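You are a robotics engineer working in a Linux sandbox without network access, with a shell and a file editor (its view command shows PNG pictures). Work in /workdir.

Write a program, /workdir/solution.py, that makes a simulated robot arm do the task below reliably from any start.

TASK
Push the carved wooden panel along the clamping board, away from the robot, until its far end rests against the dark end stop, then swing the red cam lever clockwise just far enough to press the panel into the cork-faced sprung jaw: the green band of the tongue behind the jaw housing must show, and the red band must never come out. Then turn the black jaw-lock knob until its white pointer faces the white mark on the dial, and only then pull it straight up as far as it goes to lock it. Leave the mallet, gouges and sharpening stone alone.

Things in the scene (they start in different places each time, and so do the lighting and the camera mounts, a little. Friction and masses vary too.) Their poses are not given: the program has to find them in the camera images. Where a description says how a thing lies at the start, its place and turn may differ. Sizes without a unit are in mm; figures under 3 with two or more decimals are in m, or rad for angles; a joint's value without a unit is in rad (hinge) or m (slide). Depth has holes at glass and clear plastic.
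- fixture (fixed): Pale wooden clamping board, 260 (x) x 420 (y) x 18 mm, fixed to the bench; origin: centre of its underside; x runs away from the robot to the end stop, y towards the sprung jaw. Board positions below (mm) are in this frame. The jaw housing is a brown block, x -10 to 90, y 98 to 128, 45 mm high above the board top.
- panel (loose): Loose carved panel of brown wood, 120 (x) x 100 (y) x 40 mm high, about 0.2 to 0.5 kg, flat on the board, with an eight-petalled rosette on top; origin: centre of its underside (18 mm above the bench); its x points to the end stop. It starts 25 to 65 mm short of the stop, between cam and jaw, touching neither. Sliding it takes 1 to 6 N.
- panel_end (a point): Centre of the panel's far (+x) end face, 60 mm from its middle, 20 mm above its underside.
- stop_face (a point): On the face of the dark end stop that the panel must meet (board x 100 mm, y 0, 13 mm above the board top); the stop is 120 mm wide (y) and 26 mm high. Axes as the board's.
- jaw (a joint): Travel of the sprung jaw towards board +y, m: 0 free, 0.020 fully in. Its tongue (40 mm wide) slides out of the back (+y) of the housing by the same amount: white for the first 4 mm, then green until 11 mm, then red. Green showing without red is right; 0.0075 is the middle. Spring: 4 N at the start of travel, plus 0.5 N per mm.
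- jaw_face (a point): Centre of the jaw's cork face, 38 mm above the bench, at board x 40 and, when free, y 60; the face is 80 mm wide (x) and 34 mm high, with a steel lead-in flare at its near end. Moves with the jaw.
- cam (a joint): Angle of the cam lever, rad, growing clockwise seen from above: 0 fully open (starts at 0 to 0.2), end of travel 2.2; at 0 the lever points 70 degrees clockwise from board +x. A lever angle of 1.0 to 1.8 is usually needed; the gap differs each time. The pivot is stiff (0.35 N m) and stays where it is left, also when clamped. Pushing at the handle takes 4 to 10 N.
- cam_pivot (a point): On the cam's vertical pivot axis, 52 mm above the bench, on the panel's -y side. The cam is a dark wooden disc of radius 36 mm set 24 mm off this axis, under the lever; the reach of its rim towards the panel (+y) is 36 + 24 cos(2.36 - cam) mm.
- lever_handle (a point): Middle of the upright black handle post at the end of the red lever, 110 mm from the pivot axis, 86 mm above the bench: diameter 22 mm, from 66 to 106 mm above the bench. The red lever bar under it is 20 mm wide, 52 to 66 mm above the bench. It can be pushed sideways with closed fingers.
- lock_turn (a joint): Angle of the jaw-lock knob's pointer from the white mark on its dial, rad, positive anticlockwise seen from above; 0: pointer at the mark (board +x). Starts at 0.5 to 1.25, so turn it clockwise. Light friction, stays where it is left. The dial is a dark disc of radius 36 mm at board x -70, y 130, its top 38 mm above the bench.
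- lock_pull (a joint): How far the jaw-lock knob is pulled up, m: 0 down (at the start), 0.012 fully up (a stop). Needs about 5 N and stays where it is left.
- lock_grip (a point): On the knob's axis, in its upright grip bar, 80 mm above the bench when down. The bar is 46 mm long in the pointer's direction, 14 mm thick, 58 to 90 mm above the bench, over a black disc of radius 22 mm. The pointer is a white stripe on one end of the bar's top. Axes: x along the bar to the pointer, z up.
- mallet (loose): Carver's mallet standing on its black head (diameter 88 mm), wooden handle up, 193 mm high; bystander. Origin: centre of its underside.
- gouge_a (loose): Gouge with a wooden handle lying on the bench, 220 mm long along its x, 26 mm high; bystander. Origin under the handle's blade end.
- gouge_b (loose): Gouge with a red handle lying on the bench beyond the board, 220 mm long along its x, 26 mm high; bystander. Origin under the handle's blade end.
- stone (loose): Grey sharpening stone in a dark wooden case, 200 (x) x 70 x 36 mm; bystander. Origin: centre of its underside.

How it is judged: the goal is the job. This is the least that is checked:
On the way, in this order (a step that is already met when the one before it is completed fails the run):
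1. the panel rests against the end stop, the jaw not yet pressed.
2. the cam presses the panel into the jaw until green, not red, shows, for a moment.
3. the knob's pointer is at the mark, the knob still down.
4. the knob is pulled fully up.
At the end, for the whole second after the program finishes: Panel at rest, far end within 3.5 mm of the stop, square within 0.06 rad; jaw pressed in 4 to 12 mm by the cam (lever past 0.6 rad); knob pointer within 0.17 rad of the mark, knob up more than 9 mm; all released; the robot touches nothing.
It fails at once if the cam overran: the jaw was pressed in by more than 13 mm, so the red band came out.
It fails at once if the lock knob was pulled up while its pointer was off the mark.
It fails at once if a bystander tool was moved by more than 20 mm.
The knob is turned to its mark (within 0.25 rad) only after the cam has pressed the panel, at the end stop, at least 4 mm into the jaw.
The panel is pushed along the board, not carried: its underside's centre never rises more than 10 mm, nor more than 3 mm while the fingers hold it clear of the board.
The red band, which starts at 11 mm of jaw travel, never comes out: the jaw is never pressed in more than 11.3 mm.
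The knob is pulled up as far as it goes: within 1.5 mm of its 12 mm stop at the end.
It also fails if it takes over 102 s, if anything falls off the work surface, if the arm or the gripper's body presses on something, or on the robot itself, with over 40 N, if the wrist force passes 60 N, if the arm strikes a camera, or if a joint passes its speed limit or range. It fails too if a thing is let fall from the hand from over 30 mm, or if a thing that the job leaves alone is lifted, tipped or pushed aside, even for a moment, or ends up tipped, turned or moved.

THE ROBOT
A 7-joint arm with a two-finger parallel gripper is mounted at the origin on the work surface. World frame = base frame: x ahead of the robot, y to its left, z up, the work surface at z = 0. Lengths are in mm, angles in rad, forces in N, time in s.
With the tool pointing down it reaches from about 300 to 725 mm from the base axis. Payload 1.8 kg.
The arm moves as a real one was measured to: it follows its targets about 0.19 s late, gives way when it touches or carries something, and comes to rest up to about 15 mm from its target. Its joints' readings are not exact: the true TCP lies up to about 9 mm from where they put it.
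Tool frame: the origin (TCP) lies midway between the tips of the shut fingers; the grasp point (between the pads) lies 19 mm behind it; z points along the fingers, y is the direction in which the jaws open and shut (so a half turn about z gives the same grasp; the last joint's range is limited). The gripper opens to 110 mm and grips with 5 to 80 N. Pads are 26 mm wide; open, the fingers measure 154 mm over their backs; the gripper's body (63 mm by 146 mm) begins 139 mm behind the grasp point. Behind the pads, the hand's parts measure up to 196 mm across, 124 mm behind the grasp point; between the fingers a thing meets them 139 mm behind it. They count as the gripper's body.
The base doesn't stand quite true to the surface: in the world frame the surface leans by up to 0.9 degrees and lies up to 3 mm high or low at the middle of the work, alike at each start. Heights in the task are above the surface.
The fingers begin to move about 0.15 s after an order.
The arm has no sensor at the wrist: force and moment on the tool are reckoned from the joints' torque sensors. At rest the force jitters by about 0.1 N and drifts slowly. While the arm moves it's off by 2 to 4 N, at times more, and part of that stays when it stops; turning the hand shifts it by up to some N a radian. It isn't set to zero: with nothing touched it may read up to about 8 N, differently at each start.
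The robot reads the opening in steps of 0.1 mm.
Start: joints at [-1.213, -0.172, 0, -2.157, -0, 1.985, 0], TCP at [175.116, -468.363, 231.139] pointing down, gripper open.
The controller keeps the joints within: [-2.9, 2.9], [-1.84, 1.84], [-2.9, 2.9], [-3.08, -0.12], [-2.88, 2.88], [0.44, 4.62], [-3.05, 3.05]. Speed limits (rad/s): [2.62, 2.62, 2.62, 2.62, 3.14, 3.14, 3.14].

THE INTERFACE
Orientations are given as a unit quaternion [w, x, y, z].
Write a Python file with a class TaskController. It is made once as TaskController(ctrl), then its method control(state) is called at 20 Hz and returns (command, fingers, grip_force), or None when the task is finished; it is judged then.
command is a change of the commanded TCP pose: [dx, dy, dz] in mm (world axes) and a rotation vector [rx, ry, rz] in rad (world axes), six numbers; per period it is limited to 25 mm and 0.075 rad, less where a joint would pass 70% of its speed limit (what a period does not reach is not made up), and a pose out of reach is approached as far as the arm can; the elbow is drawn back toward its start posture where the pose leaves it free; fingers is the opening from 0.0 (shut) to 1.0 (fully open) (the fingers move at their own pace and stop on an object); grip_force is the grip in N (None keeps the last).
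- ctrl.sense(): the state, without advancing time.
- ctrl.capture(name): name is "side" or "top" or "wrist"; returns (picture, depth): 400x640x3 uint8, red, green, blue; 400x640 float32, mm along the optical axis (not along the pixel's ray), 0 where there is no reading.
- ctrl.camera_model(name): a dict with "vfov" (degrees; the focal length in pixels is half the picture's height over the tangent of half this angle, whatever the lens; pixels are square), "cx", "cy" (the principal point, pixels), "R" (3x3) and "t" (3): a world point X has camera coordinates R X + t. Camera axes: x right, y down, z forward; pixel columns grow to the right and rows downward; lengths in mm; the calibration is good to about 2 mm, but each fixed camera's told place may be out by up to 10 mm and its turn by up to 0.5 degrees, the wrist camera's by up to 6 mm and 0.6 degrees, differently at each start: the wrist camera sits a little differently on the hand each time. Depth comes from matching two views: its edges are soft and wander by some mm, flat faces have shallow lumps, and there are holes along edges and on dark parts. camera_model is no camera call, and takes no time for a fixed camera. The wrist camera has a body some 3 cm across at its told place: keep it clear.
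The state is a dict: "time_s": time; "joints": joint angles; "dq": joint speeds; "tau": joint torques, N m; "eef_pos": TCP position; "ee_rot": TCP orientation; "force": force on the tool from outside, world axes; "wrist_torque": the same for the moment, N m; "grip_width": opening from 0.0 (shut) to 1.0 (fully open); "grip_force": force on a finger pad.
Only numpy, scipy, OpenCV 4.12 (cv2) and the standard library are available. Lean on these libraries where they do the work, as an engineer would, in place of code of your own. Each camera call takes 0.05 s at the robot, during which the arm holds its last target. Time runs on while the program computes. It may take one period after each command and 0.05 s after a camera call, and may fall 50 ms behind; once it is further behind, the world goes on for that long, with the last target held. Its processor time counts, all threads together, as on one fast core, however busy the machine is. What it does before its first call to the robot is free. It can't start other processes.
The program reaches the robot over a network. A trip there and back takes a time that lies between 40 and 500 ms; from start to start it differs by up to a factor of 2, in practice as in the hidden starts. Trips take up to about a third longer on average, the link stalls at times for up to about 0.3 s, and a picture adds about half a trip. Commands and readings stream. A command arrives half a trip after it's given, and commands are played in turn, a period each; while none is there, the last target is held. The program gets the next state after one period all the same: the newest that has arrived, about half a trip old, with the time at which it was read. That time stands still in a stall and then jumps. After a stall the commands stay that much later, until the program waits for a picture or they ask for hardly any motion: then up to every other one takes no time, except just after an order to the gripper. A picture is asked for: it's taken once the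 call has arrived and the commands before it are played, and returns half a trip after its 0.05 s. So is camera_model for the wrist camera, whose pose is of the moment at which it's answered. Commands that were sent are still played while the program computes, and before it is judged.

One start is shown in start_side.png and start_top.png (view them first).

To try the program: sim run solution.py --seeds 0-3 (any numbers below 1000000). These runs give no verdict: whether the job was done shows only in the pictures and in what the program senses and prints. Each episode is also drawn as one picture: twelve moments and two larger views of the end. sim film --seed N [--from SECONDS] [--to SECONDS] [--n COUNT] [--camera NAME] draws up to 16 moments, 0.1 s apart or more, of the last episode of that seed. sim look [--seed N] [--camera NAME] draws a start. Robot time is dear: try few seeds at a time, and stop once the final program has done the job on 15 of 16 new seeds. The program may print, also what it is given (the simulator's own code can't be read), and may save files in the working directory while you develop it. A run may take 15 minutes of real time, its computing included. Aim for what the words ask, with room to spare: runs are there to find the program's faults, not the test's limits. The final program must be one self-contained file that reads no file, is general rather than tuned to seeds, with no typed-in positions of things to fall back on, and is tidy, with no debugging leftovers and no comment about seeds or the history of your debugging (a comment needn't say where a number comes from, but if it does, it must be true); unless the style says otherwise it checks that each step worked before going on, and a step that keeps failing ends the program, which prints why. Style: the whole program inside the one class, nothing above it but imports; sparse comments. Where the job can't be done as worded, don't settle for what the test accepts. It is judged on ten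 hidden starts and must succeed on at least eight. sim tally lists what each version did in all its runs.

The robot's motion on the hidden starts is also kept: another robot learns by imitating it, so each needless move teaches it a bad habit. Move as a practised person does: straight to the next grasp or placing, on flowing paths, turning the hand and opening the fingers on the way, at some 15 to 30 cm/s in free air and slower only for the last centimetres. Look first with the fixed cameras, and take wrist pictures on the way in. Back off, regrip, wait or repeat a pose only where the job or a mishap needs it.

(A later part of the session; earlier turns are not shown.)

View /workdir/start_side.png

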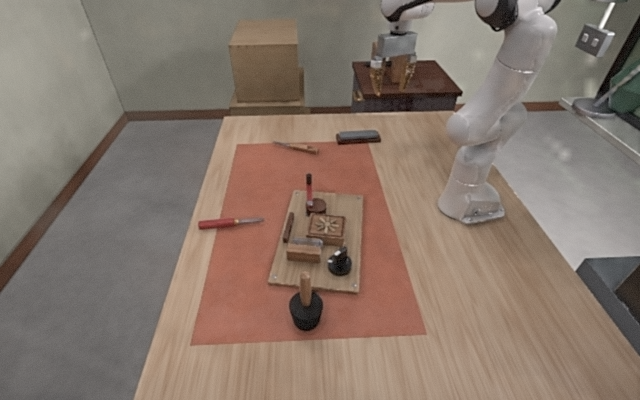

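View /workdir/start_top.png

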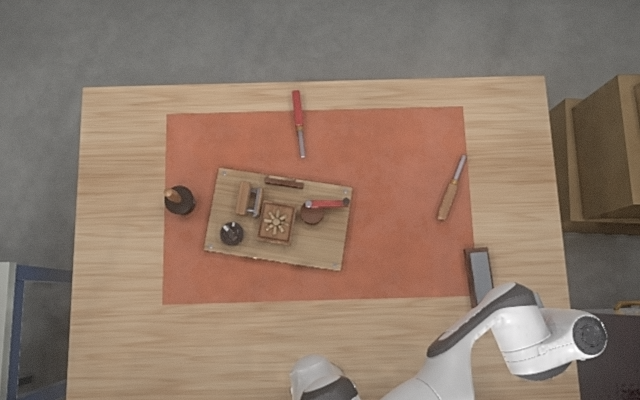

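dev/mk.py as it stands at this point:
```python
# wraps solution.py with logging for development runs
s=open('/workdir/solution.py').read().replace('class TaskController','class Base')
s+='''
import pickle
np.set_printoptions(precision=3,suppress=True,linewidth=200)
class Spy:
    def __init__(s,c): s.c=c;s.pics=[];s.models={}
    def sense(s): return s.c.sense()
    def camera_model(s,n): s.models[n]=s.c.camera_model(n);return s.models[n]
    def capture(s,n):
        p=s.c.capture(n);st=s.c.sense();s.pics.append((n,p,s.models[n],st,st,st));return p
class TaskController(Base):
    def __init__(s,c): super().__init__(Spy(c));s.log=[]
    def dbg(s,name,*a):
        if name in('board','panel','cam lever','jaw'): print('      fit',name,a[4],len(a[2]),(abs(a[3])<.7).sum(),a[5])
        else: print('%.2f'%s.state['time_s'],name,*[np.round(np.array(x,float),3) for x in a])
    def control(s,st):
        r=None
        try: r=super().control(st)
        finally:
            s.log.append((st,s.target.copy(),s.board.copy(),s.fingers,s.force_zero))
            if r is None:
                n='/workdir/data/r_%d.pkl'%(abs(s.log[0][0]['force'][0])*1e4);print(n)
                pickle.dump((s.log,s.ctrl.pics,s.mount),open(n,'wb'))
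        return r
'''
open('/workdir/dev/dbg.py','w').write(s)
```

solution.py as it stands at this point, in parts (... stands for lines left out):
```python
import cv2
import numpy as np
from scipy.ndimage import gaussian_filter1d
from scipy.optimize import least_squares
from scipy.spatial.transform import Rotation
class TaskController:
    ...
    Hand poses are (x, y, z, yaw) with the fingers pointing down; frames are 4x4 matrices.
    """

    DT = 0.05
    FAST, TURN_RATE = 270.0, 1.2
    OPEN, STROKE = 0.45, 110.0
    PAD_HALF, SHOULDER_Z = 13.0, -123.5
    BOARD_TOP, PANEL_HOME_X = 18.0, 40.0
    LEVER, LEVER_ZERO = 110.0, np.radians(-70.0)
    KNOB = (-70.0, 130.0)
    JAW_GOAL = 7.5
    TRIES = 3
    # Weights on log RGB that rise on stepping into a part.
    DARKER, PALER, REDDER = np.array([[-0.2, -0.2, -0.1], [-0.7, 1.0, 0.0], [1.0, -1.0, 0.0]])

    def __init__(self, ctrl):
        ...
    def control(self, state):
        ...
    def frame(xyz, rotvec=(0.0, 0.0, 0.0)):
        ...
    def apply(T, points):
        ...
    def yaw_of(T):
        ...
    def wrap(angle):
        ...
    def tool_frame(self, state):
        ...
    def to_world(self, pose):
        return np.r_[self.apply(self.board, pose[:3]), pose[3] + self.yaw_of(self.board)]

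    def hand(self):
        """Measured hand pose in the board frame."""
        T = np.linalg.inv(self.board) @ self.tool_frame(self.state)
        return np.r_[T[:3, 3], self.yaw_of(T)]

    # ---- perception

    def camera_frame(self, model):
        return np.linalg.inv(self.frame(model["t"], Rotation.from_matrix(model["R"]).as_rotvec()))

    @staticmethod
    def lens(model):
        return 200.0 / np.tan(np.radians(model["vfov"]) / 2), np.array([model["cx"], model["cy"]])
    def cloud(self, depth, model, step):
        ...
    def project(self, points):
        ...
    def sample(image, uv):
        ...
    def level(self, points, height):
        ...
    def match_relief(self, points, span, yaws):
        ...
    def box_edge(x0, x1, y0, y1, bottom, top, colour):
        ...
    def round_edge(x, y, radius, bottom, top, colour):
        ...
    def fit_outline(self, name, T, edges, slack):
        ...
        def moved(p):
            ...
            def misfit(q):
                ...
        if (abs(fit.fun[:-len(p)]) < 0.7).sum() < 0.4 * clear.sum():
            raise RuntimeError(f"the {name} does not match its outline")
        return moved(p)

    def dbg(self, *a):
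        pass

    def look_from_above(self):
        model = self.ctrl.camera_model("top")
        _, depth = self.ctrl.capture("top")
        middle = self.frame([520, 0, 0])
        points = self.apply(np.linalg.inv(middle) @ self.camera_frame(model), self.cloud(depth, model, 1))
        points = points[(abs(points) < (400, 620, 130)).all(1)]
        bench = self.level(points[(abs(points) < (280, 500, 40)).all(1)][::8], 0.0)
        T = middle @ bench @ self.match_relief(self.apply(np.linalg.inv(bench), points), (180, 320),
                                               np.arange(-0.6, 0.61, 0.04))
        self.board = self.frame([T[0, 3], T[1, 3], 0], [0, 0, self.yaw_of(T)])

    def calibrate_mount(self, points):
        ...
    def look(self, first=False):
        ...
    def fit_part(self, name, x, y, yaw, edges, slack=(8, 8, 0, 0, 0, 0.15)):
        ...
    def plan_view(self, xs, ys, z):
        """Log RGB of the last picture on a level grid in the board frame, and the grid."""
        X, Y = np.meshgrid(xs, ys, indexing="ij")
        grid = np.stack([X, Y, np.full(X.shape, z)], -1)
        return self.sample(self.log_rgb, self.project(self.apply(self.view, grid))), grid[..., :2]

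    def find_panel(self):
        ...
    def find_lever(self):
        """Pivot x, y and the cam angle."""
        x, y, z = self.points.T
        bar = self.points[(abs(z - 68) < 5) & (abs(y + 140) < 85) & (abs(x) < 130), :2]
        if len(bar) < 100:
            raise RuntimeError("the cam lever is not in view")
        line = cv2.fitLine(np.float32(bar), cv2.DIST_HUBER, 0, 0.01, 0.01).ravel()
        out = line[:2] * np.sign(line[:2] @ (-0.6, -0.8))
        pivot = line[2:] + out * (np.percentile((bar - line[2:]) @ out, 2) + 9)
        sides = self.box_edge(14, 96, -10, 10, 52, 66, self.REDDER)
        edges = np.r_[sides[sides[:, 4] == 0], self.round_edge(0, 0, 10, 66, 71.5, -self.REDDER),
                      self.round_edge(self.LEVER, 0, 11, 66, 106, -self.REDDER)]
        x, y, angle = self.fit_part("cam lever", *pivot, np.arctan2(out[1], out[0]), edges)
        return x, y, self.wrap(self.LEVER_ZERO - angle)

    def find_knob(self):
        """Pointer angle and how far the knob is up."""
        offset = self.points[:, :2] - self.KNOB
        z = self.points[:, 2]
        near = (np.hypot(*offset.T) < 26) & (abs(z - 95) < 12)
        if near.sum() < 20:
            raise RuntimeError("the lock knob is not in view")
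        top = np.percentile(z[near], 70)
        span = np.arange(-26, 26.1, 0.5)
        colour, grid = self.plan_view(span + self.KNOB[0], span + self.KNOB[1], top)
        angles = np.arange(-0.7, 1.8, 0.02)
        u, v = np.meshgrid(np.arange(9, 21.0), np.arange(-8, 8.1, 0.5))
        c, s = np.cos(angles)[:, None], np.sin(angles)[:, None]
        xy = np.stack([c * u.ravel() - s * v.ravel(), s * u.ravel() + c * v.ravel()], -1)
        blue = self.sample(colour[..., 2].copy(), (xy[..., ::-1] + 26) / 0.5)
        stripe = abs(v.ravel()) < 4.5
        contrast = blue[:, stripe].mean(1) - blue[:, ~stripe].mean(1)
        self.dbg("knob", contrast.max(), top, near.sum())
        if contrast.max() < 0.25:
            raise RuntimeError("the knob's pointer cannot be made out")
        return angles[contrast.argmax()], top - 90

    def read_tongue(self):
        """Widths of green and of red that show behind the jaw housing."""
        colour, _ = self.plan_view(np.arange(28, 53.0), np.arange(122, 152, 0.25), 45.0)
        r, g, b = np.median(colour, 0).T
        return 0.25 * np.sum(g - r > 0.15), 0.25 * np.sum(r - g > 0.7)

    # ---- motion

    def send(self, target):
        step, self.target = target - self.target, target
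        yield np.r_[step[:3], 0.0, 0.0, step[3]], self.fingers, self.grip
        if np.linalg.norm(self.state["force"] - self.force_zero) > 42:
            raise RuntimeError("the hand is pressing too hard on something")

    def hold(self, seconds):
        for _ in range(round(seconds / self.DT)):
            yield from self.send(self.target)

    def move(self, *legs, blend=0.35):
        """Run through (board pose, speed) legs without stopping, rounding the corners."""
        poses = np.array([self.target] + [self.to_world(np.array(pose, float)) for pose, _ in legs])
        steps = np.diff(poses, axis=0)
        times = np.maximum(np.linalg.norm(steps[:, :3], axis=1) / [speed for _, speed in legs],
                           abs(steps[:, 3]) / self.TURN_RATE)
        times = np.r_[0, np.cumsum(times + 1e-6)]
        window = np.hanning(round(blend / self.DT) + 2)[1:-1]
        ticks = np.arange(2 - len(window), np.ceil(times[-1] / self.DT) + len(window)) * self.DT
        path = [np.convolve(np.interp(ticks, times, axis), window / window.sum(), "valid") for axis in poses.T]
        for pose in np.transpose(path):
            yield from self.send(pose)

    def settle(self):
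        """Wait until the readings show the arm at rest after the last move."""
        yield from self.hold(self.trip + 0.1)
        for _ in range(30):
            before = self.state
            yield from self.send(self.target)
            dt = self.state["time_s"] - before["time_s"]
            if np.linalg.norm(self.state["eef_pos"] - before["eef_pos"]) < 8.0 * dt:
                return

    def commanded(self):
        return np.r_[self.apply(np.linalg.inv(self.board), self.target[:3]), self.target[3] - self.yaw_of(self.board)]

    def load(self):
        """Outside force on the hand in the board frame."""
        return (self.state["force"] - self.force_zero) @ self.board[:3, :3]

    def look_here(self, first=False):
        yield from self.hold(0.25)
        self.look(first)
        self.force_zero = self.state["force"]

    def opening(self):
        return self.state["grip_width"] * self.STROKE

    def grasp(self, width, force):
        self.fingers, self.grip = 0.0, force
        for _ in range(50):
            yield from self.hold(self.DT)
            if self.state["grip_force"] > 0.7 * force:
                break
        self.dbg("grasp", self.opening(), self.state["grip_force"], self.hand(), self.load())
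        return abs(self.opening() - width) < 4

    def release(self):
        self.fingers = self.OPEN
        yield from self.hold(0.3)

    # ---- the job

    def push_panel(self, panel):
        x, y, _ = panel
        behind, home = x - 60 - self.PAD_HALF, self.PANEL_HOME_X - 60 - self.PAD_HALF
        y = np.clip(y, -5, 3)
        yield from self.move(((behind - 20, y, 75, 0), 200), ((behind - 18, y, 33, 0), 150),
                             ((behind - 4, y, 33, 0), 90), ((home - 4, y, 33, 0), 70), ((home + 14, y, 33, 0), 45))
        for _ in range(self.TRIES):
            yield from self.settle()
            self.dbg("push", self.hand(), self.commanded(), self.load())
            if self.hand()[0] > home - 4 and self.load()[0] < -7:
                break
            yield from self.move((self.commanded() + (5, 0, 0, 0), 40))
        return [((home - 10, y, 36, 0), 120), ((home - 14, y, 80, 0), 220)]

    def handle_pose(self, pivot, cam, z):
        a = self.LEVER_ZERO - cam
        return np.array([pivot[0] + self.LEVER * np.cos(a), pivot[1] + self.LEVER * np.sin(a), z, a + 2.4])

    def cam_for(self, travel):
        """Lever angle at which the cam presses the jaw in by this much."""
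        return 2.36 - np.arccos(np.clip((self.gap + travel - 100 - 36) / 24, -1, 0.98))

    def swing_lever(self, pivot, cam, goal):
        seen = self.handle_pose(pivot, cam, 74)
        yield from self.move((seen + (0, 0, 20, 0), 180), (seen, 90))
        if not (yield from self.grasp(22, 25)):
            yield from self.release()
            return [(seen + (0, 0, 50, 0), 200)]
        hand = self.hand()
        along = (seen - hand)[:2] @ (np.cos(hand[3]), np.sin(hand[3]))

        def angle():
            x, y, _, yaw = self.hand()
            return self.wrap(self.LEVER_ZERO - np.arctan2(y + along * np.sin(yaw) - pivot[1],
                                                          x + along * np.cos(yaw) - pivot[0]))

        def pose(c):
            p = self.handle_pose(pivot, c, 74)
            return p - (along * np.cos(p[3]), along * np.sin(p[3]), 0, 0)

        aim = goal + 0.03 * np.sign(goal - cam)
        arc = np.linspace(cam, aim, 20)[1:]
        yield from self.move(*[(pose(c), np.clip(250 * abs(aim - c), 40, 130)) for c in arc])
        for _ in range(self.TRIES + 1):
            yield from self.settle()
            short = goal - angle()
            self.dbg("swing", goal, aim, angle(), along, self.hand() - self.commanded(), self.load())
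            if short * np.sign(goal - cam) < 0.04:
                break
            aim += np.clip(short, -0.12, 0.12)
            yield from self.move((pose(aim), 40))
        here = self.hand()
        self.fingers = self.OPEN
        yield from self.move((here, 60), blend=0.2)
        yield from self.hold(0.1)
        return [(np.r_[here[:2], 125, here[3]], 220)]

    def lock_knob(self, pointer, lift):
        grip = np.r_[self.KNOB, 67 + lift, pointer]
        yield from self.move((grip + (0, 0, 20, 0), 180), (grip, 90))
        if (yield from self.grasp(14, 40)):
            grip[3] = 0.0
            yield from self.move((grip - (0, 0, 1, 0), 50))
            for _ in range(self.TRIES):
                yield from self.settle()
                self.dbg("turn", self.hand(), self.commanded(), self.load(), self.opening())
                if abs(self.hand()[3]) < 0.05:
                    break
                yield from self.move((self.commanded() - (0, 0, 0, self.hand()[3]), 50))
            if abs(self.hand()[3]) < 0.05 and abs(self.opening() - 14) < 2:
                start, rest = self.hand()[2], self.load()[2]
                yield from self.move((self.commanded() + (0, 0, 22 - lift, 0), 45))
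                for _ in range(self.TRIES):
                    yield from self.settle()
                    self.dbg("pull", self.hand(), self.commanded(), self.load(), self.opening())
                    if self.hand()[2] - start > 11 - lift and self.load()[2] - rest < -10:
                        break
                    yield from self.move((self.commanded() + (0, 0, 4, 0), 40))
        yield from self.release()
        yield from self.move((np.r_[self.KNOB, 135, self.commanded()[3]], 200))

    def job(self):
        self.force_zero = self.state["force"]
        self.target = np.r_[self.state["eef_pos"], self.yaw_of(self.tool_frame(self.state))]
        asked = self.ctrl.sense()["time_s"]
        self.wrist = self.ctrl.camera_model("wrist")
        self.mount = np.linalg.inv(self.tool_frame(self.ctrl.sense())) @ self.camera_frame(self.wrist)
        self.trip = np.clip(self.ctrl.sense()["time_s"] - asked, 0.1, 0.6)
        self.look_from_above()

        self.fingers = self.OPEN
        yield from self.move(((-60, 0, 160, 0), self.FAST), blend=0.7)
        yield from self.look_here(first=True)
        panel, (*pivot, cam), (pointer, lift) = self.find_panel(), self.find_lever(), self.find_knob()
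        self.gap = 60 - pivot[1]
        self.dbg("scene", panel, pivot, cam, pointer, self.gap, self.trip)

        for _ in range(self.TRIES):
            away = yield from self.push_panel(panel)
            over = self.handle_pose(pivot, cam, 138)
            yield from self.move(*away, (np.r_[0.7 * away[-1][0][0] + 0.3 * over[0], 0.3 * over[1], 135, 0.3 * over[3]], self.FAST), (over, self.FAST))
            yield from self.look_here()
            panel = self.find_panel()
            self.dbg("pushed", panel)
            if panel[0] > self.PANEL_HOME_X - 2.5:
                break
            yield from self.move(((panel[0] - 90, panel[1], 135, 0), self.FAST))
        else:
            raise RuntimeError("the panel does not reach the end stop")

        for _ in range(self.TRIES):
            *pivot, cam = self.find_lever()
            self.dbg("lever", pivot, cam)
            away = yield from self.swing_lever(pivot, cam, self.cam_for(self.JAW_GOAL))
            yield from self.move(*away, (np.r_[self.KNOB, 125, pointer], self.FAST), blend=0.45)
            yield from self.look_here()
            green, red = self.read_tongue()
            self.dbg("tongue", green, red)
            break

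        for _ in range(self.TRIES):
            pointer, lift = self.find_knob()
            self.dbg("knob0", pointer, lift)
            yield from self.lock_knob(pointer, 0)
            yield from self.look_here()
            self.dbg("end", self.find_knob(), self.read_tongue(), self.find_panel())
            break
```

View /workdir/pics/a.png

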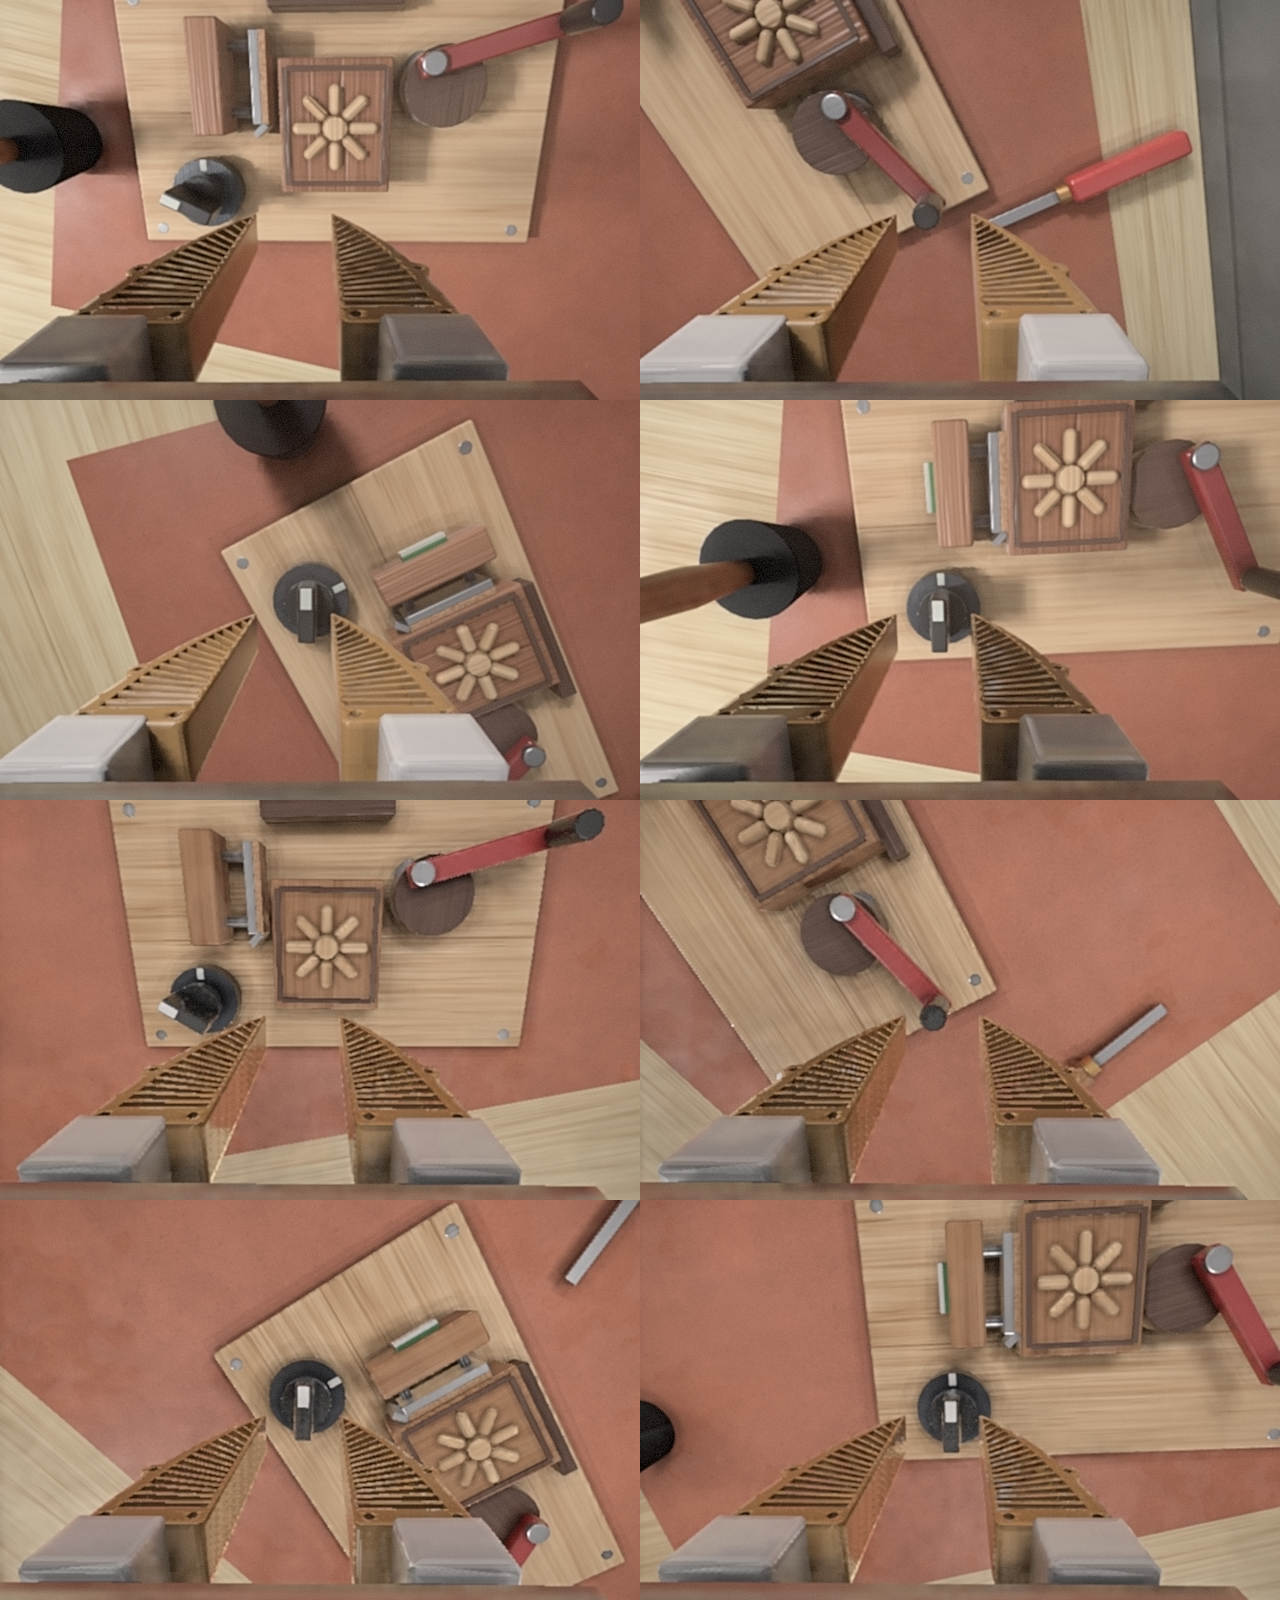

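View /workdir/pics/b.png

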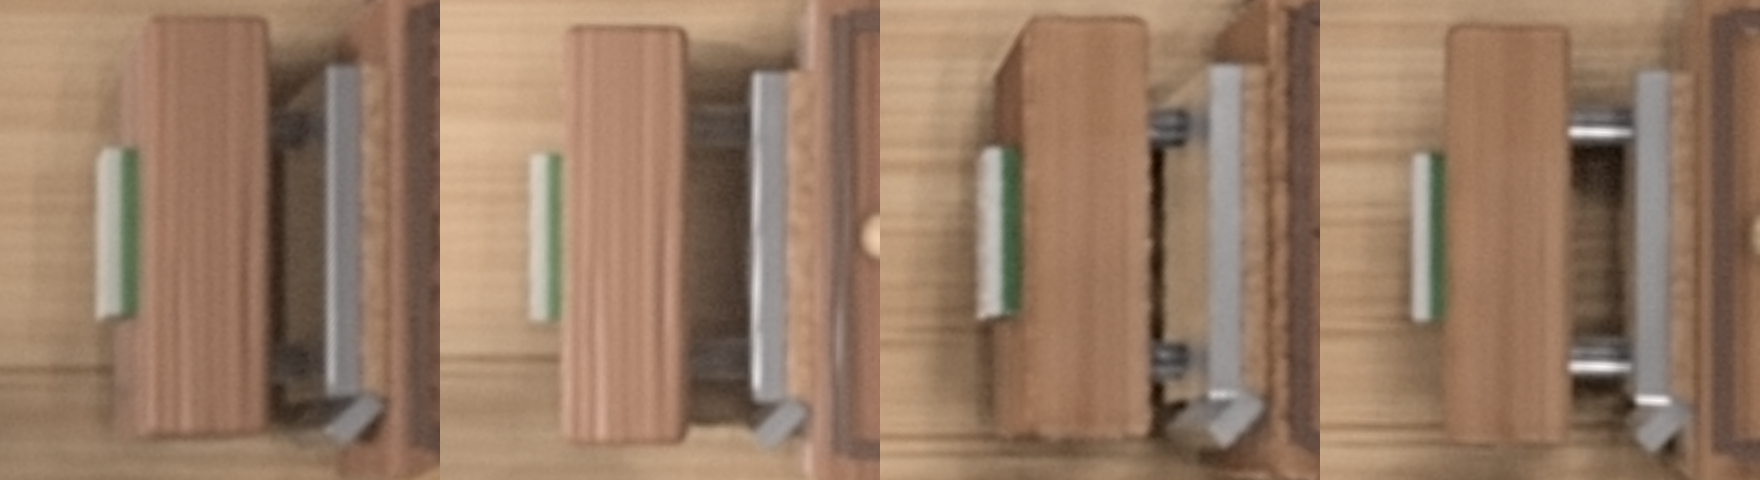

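```bash
cd /workdir; python3 - <<'E'
s=open('solution.py').read()
a=s.index("    def read_tongue")
s=s[:a]+'''    def read_tongue(self):
        """Jaw travel, from where the tongue's green meets its white; None if no green shows."""
        ys = np.arange(124, 150, 0.25)
        r, g, b = np.median(self.plan_view(np.arange(28, 53.0), ys, 56.0), 0).T
        green = g - (r + b) / 2
        peak = green.argmax()
        self.dbg("green", green[peak], ys[peak], np.median(green))
        if green[peak] - np.median(green) < 0.07:
            return None
        return ys[peak + gaussian_filter1d(b, 2.0, order=1)[peak:peak + 24].argmax()] - 128 + 4

    # ---- motion

    def send(self, target):
        step, self.target = target - self.target, target
        yield np.r_[step[:3], 0.0, 0.0, step[3]], self.fingers, self.grip
        if np.linalg.norm(self.load()) > 35:
            raise RuntimeError("the hand is pressing too hard on something")

    def hold(self, seconds):
        for _ in range(round(seconds / self.DT)):
            yield from self.send(self.target)

    def move(self, *legs, blend=0.35):
        """Run through (board pose, speed) legs without stopping, rounding the corners."""
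        poses = np.array([self.target] + [self.to_world(np.array(pose, float)) for pose, _ in legs])
        steps = np.diff(poses, axis=0)
        times = np.maximum(np.linalg.norm(steps[:, :3], axis=1) / [speed for _, speed in legs],
                           abs(steps[:, 3]) / self.TURN_RATE)
        times = np.r_[0, np.cumsum(times + 1e-6)]
        window = np.hanning(round(blend / self.DT) + 2)[1:-1]
        ticks = np.arange(2 - len(window), np.ceil(times[-1] / self.DT) + len(window)) * self.DT
        path = [np.convolve(np.interp(ticks, times, axis), window / window.sum(), "valid") for axis in poses.T]
        for pose in np.transpose(path):
            yield from self.send(pose)

    def settle(self):
        """Wait until the readings show the arm at rest after the last move."""
        yield from self.hold(self.trip + 0.05)
        for _ in range(30):
            time, pose = self.state["time_s"], self.hand()
            yield from self.hold(self.DT)
            if np.linalg.norm((self.hand() - pose) * (1, 1, 1, 80)) < 8.0 * (self.state["time_s"] - time):
                return

    def look_from(self, *legs, blend=0.45, first=False):
        yield from self.move(*legs, blend=blend)
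        yield from self.hold(0.2)
        self.look(first)
        self.force_zero = self.state["force"]

    def holds(self, width):
        return width - 5 < self.state["grip_width"] * self.STROKE < width + 1.5

    def grasp(self, pose, width, force):
        yield from self.move((pose + (0, 0, 20, 0), 180), (pose, 90))
        self.fingers, self.grip = 0.0, force
        for _ in range(50):
            yield from self.hold(self.DT)
            if self.state["grip_force"] > 0.7 * force:
                break
        self.dbg("grasp", self.state["grip_width"] * self.STROKE, self.hand() - pose, self.load())
        return self.holds(width)

    def let_go(self):
        """Open the fingers while easing off the load; returns the leg that lifts the hand clear."""
        here = self.hand()
        self.fingers = self.OPEN
        yield from self.move((here, 80), blend=0.2)
        return np.r_[here[:2], self.CLEAR_Z, here[3]], 220

    # ---- the job

    def handle_pose(self, cam, z):
        a = self.LEVER_ZERO - cam
        return np.r_[self.pivot + self.LEVER * np.array([np.cos(a), np.sin(a)]), z, a + self.HANDLE_GRIP_YAW]

    @staticmethod
    def cam_reach(cam):
        return 36 + 24 * np.cos(2.36 - cam)

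    @staticmethod
    def cam_angle(reach):
        return 2.36 - np.arccos(np.clip((reach - 36) / 24, -0.7, 0.96))

    def push_panel(self, panel):
        """Push with both fingers, apart, so that the panel stays square; returns the legs that back away."""
        behind, home = np.array([panel[0], self.PANEL_HOME_X]) - 60 - self.PAD_HALF
        y, z = np.clip(panel[1], -5, 3), 33
        yield from self.move(((behind - 20, y, 75, 0), 200), ((behind - 18, y, z, 0), 150),
                             ((behind - 4, y, z, 0), 90), ((home + self.PUSH_LEAD, y, z, 0), 65))
        for _ in range(self.TRIES):
            yield from self.settle()
            self.dbg("push", self.hand(), self.commanded(), self.load())
            if self.hand()[0] > home - 4 or self.load()[0] < -12:
                break
            yield from self.move((self.commanded() + (8, 0, 0, 0), 40))
        return ((home - 22, y, z + 3, 0), 170), ((home - 26, y, 95, 0), 220)

    def swing_lever(self, cam, goal):
        start = self.handle_pose(cam, 78)
        if not (yield from self.grasp(start, 22, 25)):
            return
        hand = self.hand()
        offset = (start - hand)[:2] @ (np.cos(hand[3]), np.sin(hand[3]))

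        def to_post(pose):
            return offset * np.array([np.cos(pose[3]), np.sin(pose[3]), 0, 0])

        def hand_at(angle):
            pose = self.handle_pose(angle, start[2])
            return pose - to_post(pose)

        aim = goal + self.SWING_LEAD
        arc = np.linspace(cam, aim, 20)[1:]
        yield from self.move(*[(hand_at(a), np.clip(300 * (aim - a), 50, 130)) for a in arc])
        for _ in range(self.TRIES):
            yield from self.settle()
            x, y = (self.hand() + to_post(self.hand()))[:2] - self.pivot
            short = self.wrap(goal - self.LEVER_ZERO + np.arctan2(y, x))
            self.dbg("swing", goal, aim, short, offset, self.hand() - self.commanded(), self.load())
            if short < 0.05 or not self.holds(22):
                break
            aim += min(short, 0.1)
            yield from self.move((hand_at(aim), 40))

    def turn_knob(self):
        yield from self.move((np.r_[self.commanded()[:3], -self.TURN_LEAD], 50))
        for _ in range(self.TRIES):
            yield from self.settle()
            self.dbg("turn", self.hand(), self.commanded(), self.load())
            if abs(self.hand()[3]) < 0.06:
                return self.holds(14)
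            yield from self.move((self.commanded() - (0, 0, 0, self.hand()[3]), 50))
        return False

    def pull_knob(self, travel):
        start, rest = self.hand()[2], self.load()[2]
        step = travel + self.PULL_LEAD
        for _ in range(self.TRIES):
            yield from self.move((self.commanded() + (0, 0, step, 0), 55))
            yield from self.settle()
            self.dbg("pull", self.hand()[2] - start, self.hand() - self.commanded(), self.load(), rest)
            if self.hand()[2] - start > travel - 1 and rest - self.load()[2] > 7:
                break
            step = 6

    def job(self):
        self.force_zero = self.state["force"]
        self.target = np.r_[self.state["eef_pos"], self.yaw_of(self.tool_frame(self.state))]
        self.wrist = self.ctrl.camera_model("wrist")
        self.mount = np.linalg.inv(self.tool_frame(self.ctrl.sense())) @ self.camera_frame(self.wrist)
        _, depth = self.ctrl.capture("top")
        self.trip = np.clip((self.ctrl.sense()["time_s"] - self.state["time_s"] - 0.05) / 2, 0.15, 0.6)
        self.find_board(depth, self.ctrl.camera_model("top"))

        self.fingers = self.OPEN
        yield from self.look_from(((-55, 0, 160, 0), self.FAST), blend=0.7, first=True)
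        panel, (self.pivot, cam), (pointer, _) = self.find_panel(), self.find_lever(), self.find_knob()
        first_pivot = self.pivot
        self.dbg("scene", panel, self.pivot, cam, pointer, self.trip)

        approach = ()
        for _ in range(self.TRIES):
            if approach:
                yield from self.move(approach)
            away = yield from self.push_panel(panel)
            yield from self.look_from(*away, (self.handle_pose(cam, self.CLEAR_Z), self.FAST))
            panel = self.find_panel()
            self.dbg("pushed", panel)
            if panel[0] > self.PANEL_HOME_X - 2 and abs(panel[2]) < 0.05:
                break
            approach = ((panel[0] - 90, panel[1], self.CLEAR_Z, 0), self.FAST)
        else:
            raise RuntimeError("the panel does not come to rest against the end stop")

        self.pivot, cam = self.find_lever()
        self.dbg("lever", self.pivot, cam)
        goal = self.cam_angle(60 + self.JAW_GOAL - 100 - (first_pivot[1] + self.pivot[1]) / 2)
        for attempt in range(self.TRIES):
            yield from self.swing_lever(cam, goal)
            up = yield from self.let_go()
            yield from self.look_from(up, (np.r_[self.KNOB, 128, pointer], self.FAST))
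            travel = self.read_tongue()
            self.dbg("tongue", travel or -1)
            if travel is not None and travel > 11:
                raise RuntimeError("the red band has come out")
            if travel is not None and travel > 5.2:
                break
            if attempt == self.TRIES - 1:
                raise RuntimeError("the green band does not come out")
            yield from self.look_from((np.r_[up[0][:2], self.CLEAR_Z, up[0][3]], self.FAST))
            self.pivot, cam = self.find_lever()
            goal = max(goal, self.cam_angle(self.cam_reach(cam) + self.JAW_GOAL - (travel or 4.5)))

        pointer, down = self.find_knob()
        lift = 0.0
        self.dbg("knob0", pointer, down)
        for _ in range(self.TRIES):
            if (yield from self.grasp(np.r_[self.KNOB, 67 + lift, pointer], 14, 40)) and (yield from self.turn_knob()):
                yield from self.pull_knob(12 - lift)
            yield from self.look_from((yield from self.let_go()), blend=0.35)
            pointer, top = self.find_knob()
            lift = max(top - down, 0.0)
            self.dbg("end", pointer, lift, self.read_tongue() or -1, self.find_panel())
            if abs(pointer) < 0.14 and lift > 10.5:
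                return
        raise RuntimeError("the knob does not lock")
'''
s=s.replace('''    def look_from_above(self):
        model = self.ctrl.camera_model("top")
        _, depth = self.ctrl.capture("top")
''','''    def find_board(self, depth, model):
''')
s=s.replace('''        """Log RGB of the last picture on a level grid in the board frame, and the grid."""''','''        """Log RGB of the last picture on a level grid in the board frame."""''').replace("self.apply(self.view, grid))), grid[..., :2]","self.apply(self.view, grid)))").replace("colour, grid = self.plan_view","colour = self.plan_view")
s=s.replace('"""Pivot x, y and the cam angle."""','"""Pivot position and cam angle."""').replace("return x, y, self.wrap(self.LEVER_ZERO - angle)","return np.array([x, y]), self.wrap(self.LEVER_ZERO - angle)")
s=s.replace("Pointer angle and how far the knob is up.","Pointer angle and the height of the knob's top.").replace("return angles[contrast.argmax()], top - 90","return angles[contrast.argmax()], top")
s=s.replace("(abs(z - 95) < 12)","(abs(z - 96) < 12)")
s=s.replace('''    # ---- perception
''','''    def commanded(self):
        T = np.linalg.inv(self.board)
        return np.r_[self.apply(T, self.target[:3]), self.target[3] + self.yaw_of(T)]

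    def load(self):
        """Outside force on the hand in the board frame."""
        return (self.state["force"] - self.force_zero) @ self.board[:3, :3]

    # ---- perception
''')
s=s.replace('''    BOARD_TOP, PANEL_HOME_X = 18.0, 40.0
    LEVER, LEVER_ZERO = 110.0, np.radians(-70.0)
''','''    BOARD_TOP, PANEL_HOME_X, CLEAR_Z = 18.0, 40.0, 140.0
    LEVER, LEVER_ZERO, HANDLE_GRIP_YAW = 110.0, np.radians(-70.0), 2.4
''').replace('''    TRIES = 3
''','''    # The arm gives way under load, so its target runs this far past the goal.
    PUSH_LEAD, SWING_LEAD, TURN_LEAD, PULL_LEAD = 22.0, 0.09, 0.02, 16.0
    TRIES = 3
''')
open('solution.py','w').write(s)
E
python3 dev/mk.py; sim run dev/dbg.py --seeds 2-5
```

```text
seed 2: stopped at 0.57 s: the program stopped with an error, or used up its computing time (0.57 s)
  peaks (forces smoothed over 0.04 s; joint_speed as a share of its limit): {'wrist_N': 0.08, 'joint_speed': 0.0}
  printed:
    Traceback (most recent call last):
      File "/workdir/dev/dbg.py", line 540, in control
        try: r=super().control(st)
               ~~~~~~~~~~~~~~~^^^^
      File "/workdir/dev/dbg.py", line 37, in control
        return next(self.steps, None)
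      File "/workdir/dev/dbg.py", line 468, in job
        _, depth = self.ctrl.capture("top")
                   ~~~~~~~~~~~~~~~~~^^^^^^^
      File "/workdir/dev/dbg.py", line 532, in capture
        p=s.c.capture(n);st=s.c.sense();s.pics.append((n,p,s.models[n],st,st,st));return p
                                                           ~~~~~~~~^^^
    KeyError: 'top'
    
    During handling of the above exception, another exception occurred:
    
    Traceback (most recent call last):
      File "/workdir/dev/dbg.py", line 542, in control
        s.log.append((st,s.target.copy(),s.board.copy(),s.fingers,s.force_zero))
                                         ^^^^^^^
    AttributeError: 'TaskController' object has no attribute 'board'. Did you mean: 'load'?
seed 3: stopped at 0.51 s: the program stopped with an error, or used up its computing time (0.51 s)
  peaks (forces smoothed over 0.04 s; joint_speed as a share of its limit): {'wrist_N': 0.08, 'joint_speed': 0.0}
  printed:
    Traceback (most recent call last):
      File "/workdir/dev/dbg.py", line 540, in control
        try: r=super().control(st)
               ~~~~~~~~~~~~~~~^^^^
      File "/workdir/dev/dbg.py", line 37, in control
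        return next(self.steps, None)
      File "/workdir/dev/dbg.py", line 468, in job
        _, depth = self.ctrl.capture("top")
                   ~~~~~~~~~~~~~~~~~^^^^^^^
      File "/workdir/dev/dbg.py", line 532, in capture
        p=s.c.capture(n);st=s.c.sense();s.pics.append((n,p,s.models[n],st,st,st));return p
                                                           ~~~~~~~~^^^
    KeyError: 'top'
    
    During handling of the above exception, another exception occurred:
    
    Traceback (most recent call last):
      File "/workdir/dev/dbg.py", line 542, in control
        s.log.append((st,s.target.copy(),s.board.copy(),s.fingers,s.force_zero))
                                         ^^^^^^^
    AttributeError: 'TaskController' object has no attribute 'board'. Did you mean: 'load'?
seed 4: stopped at 0.36 s: the program stopped with an error, or used up its computing time (0.36 s)
  peaks (forces smoothed over 0.04 s; joint_speed as a share of its limit): {'wrist_N': 0.08, 'joint_speed': 0.0}
  printed:
    Traceback (most recent call last):
      File "/workdir/dev/dbg.py", line 540, in control
        try: r=super().control(st)
               ~~~~~~~~~~~~~~~^^^^
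      File "/workdir/dev/dbg.py", line 37, in control
        return next(self.steps, None)
      File "/workdir/dev/dbg.py", line 468, in job
        _, depth = self.ctrl.capture("top")
                   ~~~~~~~~~~~~~~~~~^^^^^^^
      File "/workdir/dev/dbg.py", line 532, in capture
        p=s.c.capture(n);st=s.c.sense();s.pics.append((n,p,s.models[n],st,st,st));return p
                                                           ~~~~~~~~^^^
    KeyError: 'top'
    
    During handling of the above exception, another exception occurred:
    
    Traceback (most recent call last):
      File "/workdir/dev/dbg.py", line 542, in control
        s.log.append((st,s.target.copy(),s.board.copy(),s.fingers,s.force_zero))
                                         ^^^^^^^
    AttributeError: 'TaskController' object has no attribute 'board'. Did you mean: 'load'?
seed 5: stopped at 0.46 s: the program stopped with an error, or used up its computing time (0.46 s)
  peaks (forces smoothed over 0.04 s; joint_speed as a share of its limit): {'wrist_N': 0.08, 'joint_speed': 0.0}
  printed:
    Traceback (most recent call last):
      File "/workdir/dev/dbg.py", line 540, in control
        try: r=super().control(st)
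               ~~~~~~~~~~~~~~~^^^^
      File "/workdir/dev/dbg.py", line 37, in control
        return next(self.steps, None)
      File "/workdir/dev/dbg.py", line 468, in job
        _, depth = self.ctrl.capture("top")
                   ~~~~~~~~~~~~~~~~~^^^^^^^
      File "/workdir/dev/dbg.py", line 532, in capture
        p=s.c.capture(n);st=s.c.sense();s.pics.append((n,p,s.models[n],st,st,st));return p
                                                           ~~~~~~~~^^^
    KeyError: 'top'
    
    During handling of the above exception, another exception occurred:
    
    Traceback (most recent call last):
      File "/workdir/dev/dbg.py", line 542, in control
        s.log.append((st,s.target.copy(),s.board.copy(),s.fingers,s.force_zero))
                                         ^^^^^^^
    AttributeError: 'TaskController' object has no attribute 'board'. Did you mean: 'load'?
4 run
```

```bash
cd /workdir; sed -i "s/(n,p,s.models\[n\],st,st,st)/(n,p,s.models.get(n) or s.c.camera_model(n),st,st,st)/" dev/mk.py; python3 dev/mk.py; wc -l solution.py; grep -c "def " solution.py; grep "def " solution.py | sort | uniq -d; sim run dev/dbg.py --seeds 2-5
```

```text
523 solution.py
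51
seed 2: ran (22.97 s, 0.22 s of it while the program computed)
  peaks (forces smoothed over 0.04 s; joint_speed as a share of its limit): {'wrist_N': 10.81, 'joint_speed': 0.51}
  printed:
    3.83 mount 4.295 -1.14 -0.741 148.0 251.0
          fit board 296 280 254 [ 1.954 -2.354 -0.747  0.001  0.    -0.001]
          fit panel 96 96 99 [ 0.364 -0.248 -0.023]
          fit cam lever 120 99 76 [-0.173 -0.882  0.014]
    3.83 knob 0.706 90.845 192.0
    3.83 scene [-12.277   1.793  -0.023] [ 49.887 -80.758] 0.068 1.02 0.217
    6.65 push [-33.84    3.175  33.35    0.008] [-11.      1.793  33.      0.   ] [-10.243   0.066   3.699]
          fit board 146 133 136 [ 0.382 -1.471  0.511  0.    -0.     0.004]
          fit panel 58 55 54 [1.833 1.133 0.   ]
    9.15 pushed [39.839  3.269  0.   ]
          fit cam lever 120 78 64 [-2.921 -1.598  0.029]
    9.15 lever [ 49.052 -80.326] 0.052
    10.43 grasp 19.464 [-2.293  0.53   0.28  -0.01 ] [-4.642  1.678  6.153]
    12.73 swing 1.315 1.405 0.017 0.532 [ 7.566 -8.993 -2.106  0.02 ] [ 3.748 -5.859 -0.745]
          fit board 355 326 321 [-1.38   0.025 -0.627 -0.001 -0.001 -0.   ]
    15.41 green 0.247 129.0 0.016
    15.41 tongue 7.0
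    15.41 knob 1.029 91.452 216.0
    15.41 knob0 0.98 91.452
    16.77 grasp 12.216 [-3.665  2.18  -0.624  0.011] [-2.207 -6.388 -2.381]
    18.50 turn [-74.26  133.211  66.357   0.001] [-70.   130.    67.    -0.02] [-3.431  0.117  2.844]
    19.86 pull 12.445 [ -4.435   2.914 -16.198   0.013] [ 0.187  0.341 -9.428] 2.844
          fit board 225 209 209 [ 3.806 -0.888 -1.022  0.    -0.    -0.003]
    21.52 knob 0.945 103.435 261.0
    21.52 green 0.232 129.75 0.018
          fit panel 96 96 91 [-0.388  0.22   0.   ]
    21.52 end 0.0 11.983 7.0 [40.539 17.533  0.   ]
    /workdir/data/r_1715.pkl
seed 3: ran (22.36 s, 0.27 s of it while the program computed)
  peaks (forces smoothed over 0.04 s; joint_speed as a share of its limit): {'wrist_N': 9.37, 'joint_speed': 0.45}
  printed:
    3.58 mount -0.468 -0.799 3.439 131.0 276.0
          fit board 291 287 250 [ 0.494 -1.705 -1.962  0.001  0.001 -0.011]
          fit panel 96 96 98 [-0.335  0.245  0.002]
          fit cam lever 111 98 73 [-0.255 -0.512  0.018]
    3.58 knob 0.722 91.767 200.0
    3.58 scene [ 2.561 -0.333  0.002] [ 49.308 -82.734] 0.07 0.94 0.192
    6.12 push [-31.807   2.588  33.203   0.004] [-11.     -0.333  33.     -0.   ] [-7.513  1.586  4.168]
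          fit board 140 138 135 [-1.416  3.969 -0.974 -0.    -0.001  0.006]
          fit panel 57 56 55 [0.742 2.631 0.004]
    8.61 pushed [39.784 -0.558  0.004]
          fit cam lever 120 99 77 [-2.663 -1.251 -0.031]
    8.61 lever [ 49.054 -82.471] 0.101
    9.94 grasp 19.464 [0.471 0.211 0.026 0.01 ] [-0.936  1.094  5.409]
    12.38 swing 1.417 1.507 0.012 -0.406 [ 6.343 -9.267 -2.959  0.02 ] [ 2.21  -3.755  0.19 ]
          fit board 325 309 295 [-2.138  0.534 -1.981 -0.001 -0.    -0.003]
    14.93 green 0.228 129.25 0.019
    14.93 tongue 6.5
    14.93 knob 0.991 92.549 229.0
    14.93 knob0 0.92 92.549
    16.34 grasp 12.113 [-1.488 -0.309 -0.612  0.01 ] [-0.461 -1.121  0.657]
    17.98 turn [-72.31  132.339  66.328   0.   ] [-70.   130.    67.    -0.02] [-3.515  2.532  5.893]
    19.26 pull 12.399 [ -2.846   2.075 -16.273   0.013] [ 0.354  1.825 -7.322] 5.893
          fit board 224 216 217 [ 1.458 -0.219 -2.322  0.     0.    -0.003]
    20.92 knob 1.043 104.336 282.0
    20.92 green 0.2 129.75 0.019
          fit panel 96 95 94 [ 1.109  0.415 -0.002]
    20.92 end 0.0 11.787 7.0 [40.345 17.031 -0.002]
    /workdir/data/r_14983.pkl
seed 4: ran (21.45 s, 0.25 s of it while the program computed)
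  peaks (forces smoothed over 0.04 s; joint_speed as a share of its limit): {'wrist_N': 10.26, 'joint_speed': 0.5}
  printed:
    3.57 mount -1.653 -0.516 -3.449 138.0 255.0
          fit board 276 265 243 [-1.798 -0.344 -2.86   0.     0.     0.003]
          fit panel 96 96 82 [-0.373  0.242  0.   ]
          fit cam lever 98 96 80 [-0.224 -0.04   0.011]
    3.57 knob 0.718 92.587 195.0
    3.57 scene [7.554 1.097 0.   ] [ 50.085 -83.629] 0.076 1.04 0.15
    6.00 push [-33.291   3.667  34.086   0.003] [-11.      1.097  33.      0.   ] [-10.892  -0.231   3.411]
          fit board 143 141 131 [-2.248 -1.227 -1.611 -0.    -0.     0.018]
          fit panel 56 55 55 [0.306 2.544 0.004]
    8.35 pushed [39.733  3.106  0.004]
          fit cam lever 120 101 84 [-3.053 -1.466 -0.029]
    8.35 lever [ 48.901 -82.912] 0.1
    9.55 grasp 19.567 [-1.741  1.05  -0.444 -0.004] [-1.386 -0.509  2.244]
    11.86 swing 1.452 1.542 -0.011 -0.094 [ 4.25  -7.603 -2.958  0.023] [-0.809 -6.789 -1.471]
          fit board 339 317 301 [-3.448 -1.209 -2.95  -0.001 -0.001 -0.011]
    14.50 green 0.108 128.5 0.004
    14.50 tongue 5.75
    14.50 knob 0.904 93.039 224.0
    14.50 knob0 1.06 93.039
    15.77 grasp 12.216 [-1.102  1.62  -1.046 -0.009] [-1.532  0.715  0.143]
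    17.41 turn [-71.469 132.37   65.85    0.006] [-70.   130.    67.    -0.02] [-4.049 -1.869  1.952]
    18.57 pull 12.458 [ -1.62    2.07  -16.692   0.018] [ -1.937  -1.481 -10.204] 1.952
          fit board 220 199 195 [ 0.801 -0.377 -3.131 -0.    -0.    -0.005]
    20.00 knob 0.951 105.023 250.0
    20.00 green 0.086 129.5 0.004
          fit panel 96 96 93 [-1.493  2.41  -0.007]
    20.00 end 0.02 11.984 6.25 [40.309 16.019 -0.007]
    /workdir/data/r_45890.pkl
seed 5: ran (28.91 s, 0.23 s of it while the program computed)
  peaks (forces smoothed over 0.04 s; joint_speed as a share of its limit): {'wrist_N': 13.71, 'joint_speed': 0.53}
  printed:
    4.20 mount -4.828 -1.962 -1.821 131.0 251.0
          fit board 296 282 252 [ 3.392  0.396 -1.472  0.001  0.     0.003]
          fit panel 96 96 99 [-0.808  0.433 -0.014]
          fit cam lever 110 102 79 [-0.253  0.367  0.004]
    4.20 knob 0.791 91.231 181.0
    4.20 scene [-21.24    3.445  -0.014] [ 49.947 -83.27 ] 0.078 1.26 0.179
    7.17 push [-35.579   3.177  32.007  -0.003] [-11.   3.  33.   0.] [-9.174 -0.043  3.465]
          fit board 132 130 133 [-1.035 -0.038  0.006 -0.    -0.     0.007]
          fit panel 43 43 43 [1.671 2.14  0.005]
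    9.54 pushed [38.747  6.97   0.005]
          fit cam lever 120 102 84 [-2.264 -0.523 -0.021]
    9.54 lever [ 49.304 -82.994] 0.098
    10.74 grasp 19.464 [-1.566 -2.721 -0.806  0.004] [-0.752  1.068  0.154]
    13.05 swing 1.445 1.535 0.007 3.138 [ 4.537 -9.735 -3.293  0.023] [ 0.772 -0.179 -1.61 ]
          fit board 312 287 263 [-2.424 -0.521 -1.478  0.    -0.    -0.003]
    15.90 green 0.248 129.25 0.024
    15.90 tongue 6.75
    15.90 knob 1.162 91.768 221.0
    15.90 knob0 1.22 91.768
    17.15 grasp 12.216 [-1.974  0.451 -1.006  0.007] [-0.28  -1.376  2.329]
    18.95 turn [-72.524 131.232  66.033   0.003] [-70.   130.    67.    -0.02] [-1.854  3.375  2.67 ]
    20.10 pull 12.489 [ -2.483   1.074 -16.478   0.017] [-1.559  4.045 -9.714] 2.67
          fit board 210 189 183 [-1.641 -1.735  0.246  0.    -0.    -0.004]
    21.55 knob 0.994 101.877 249.0
    21.55 green 0.205 130.25 0.023
          fit panel 96 96 98 [ 4.372 -0.084 -0.003]
    21.55 end 0.0 10.109 7.25 [38.787 18.37  -0.003]
    22.77 grasp 11.802 [-1.238  2.336 -0.623 -0.005] [-0.968 -3.449  3.911]
    23.44 turn [-70.998 131.963  76.463  -0.005] [-70.    130.     77.109  -0.02 ] [-3.096 -0.066  2.323]
    24.39 pull 0.303 [ -0.895   2.067 -18.235   0.014] [-2.814  0.184 -5.269] 2.323
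    25.12 pull 0.391 [ -0.89    2.058 -24.147   0.014] [-2.141  0.471 -8.621] 2.323
    25.89 pull 0.511 [ -0.919   2.036 -30.026   0.014] [ -1.263   1.104 -12.32 ] 2.323
          fit board 213 193 181 [-1.65  -0.247 -0.363  0.    -0.     0.   ]
    27.45 knob 1.077 102.661 242.0
    27.45 green 0.202 130.0 0.022
          fit panel 96 96 97 [ 2.859 -0.176 -0.007]
    27.45 end -0.02 10.892 7.0 [39.149 18.068 -0.007]
    /workdir/data/r_1088.pkl
seed 2 drawn, picture: /workdir/pics/film_18_2.png
seed 3 drawn, picture: /workdir/pics/film_18_3.png
seed 4 drawn, picture: /workdir/pics/film_18_4.png
seed 5 drawn, picture: /workdir/pics/film_18_5.png
4 run
```

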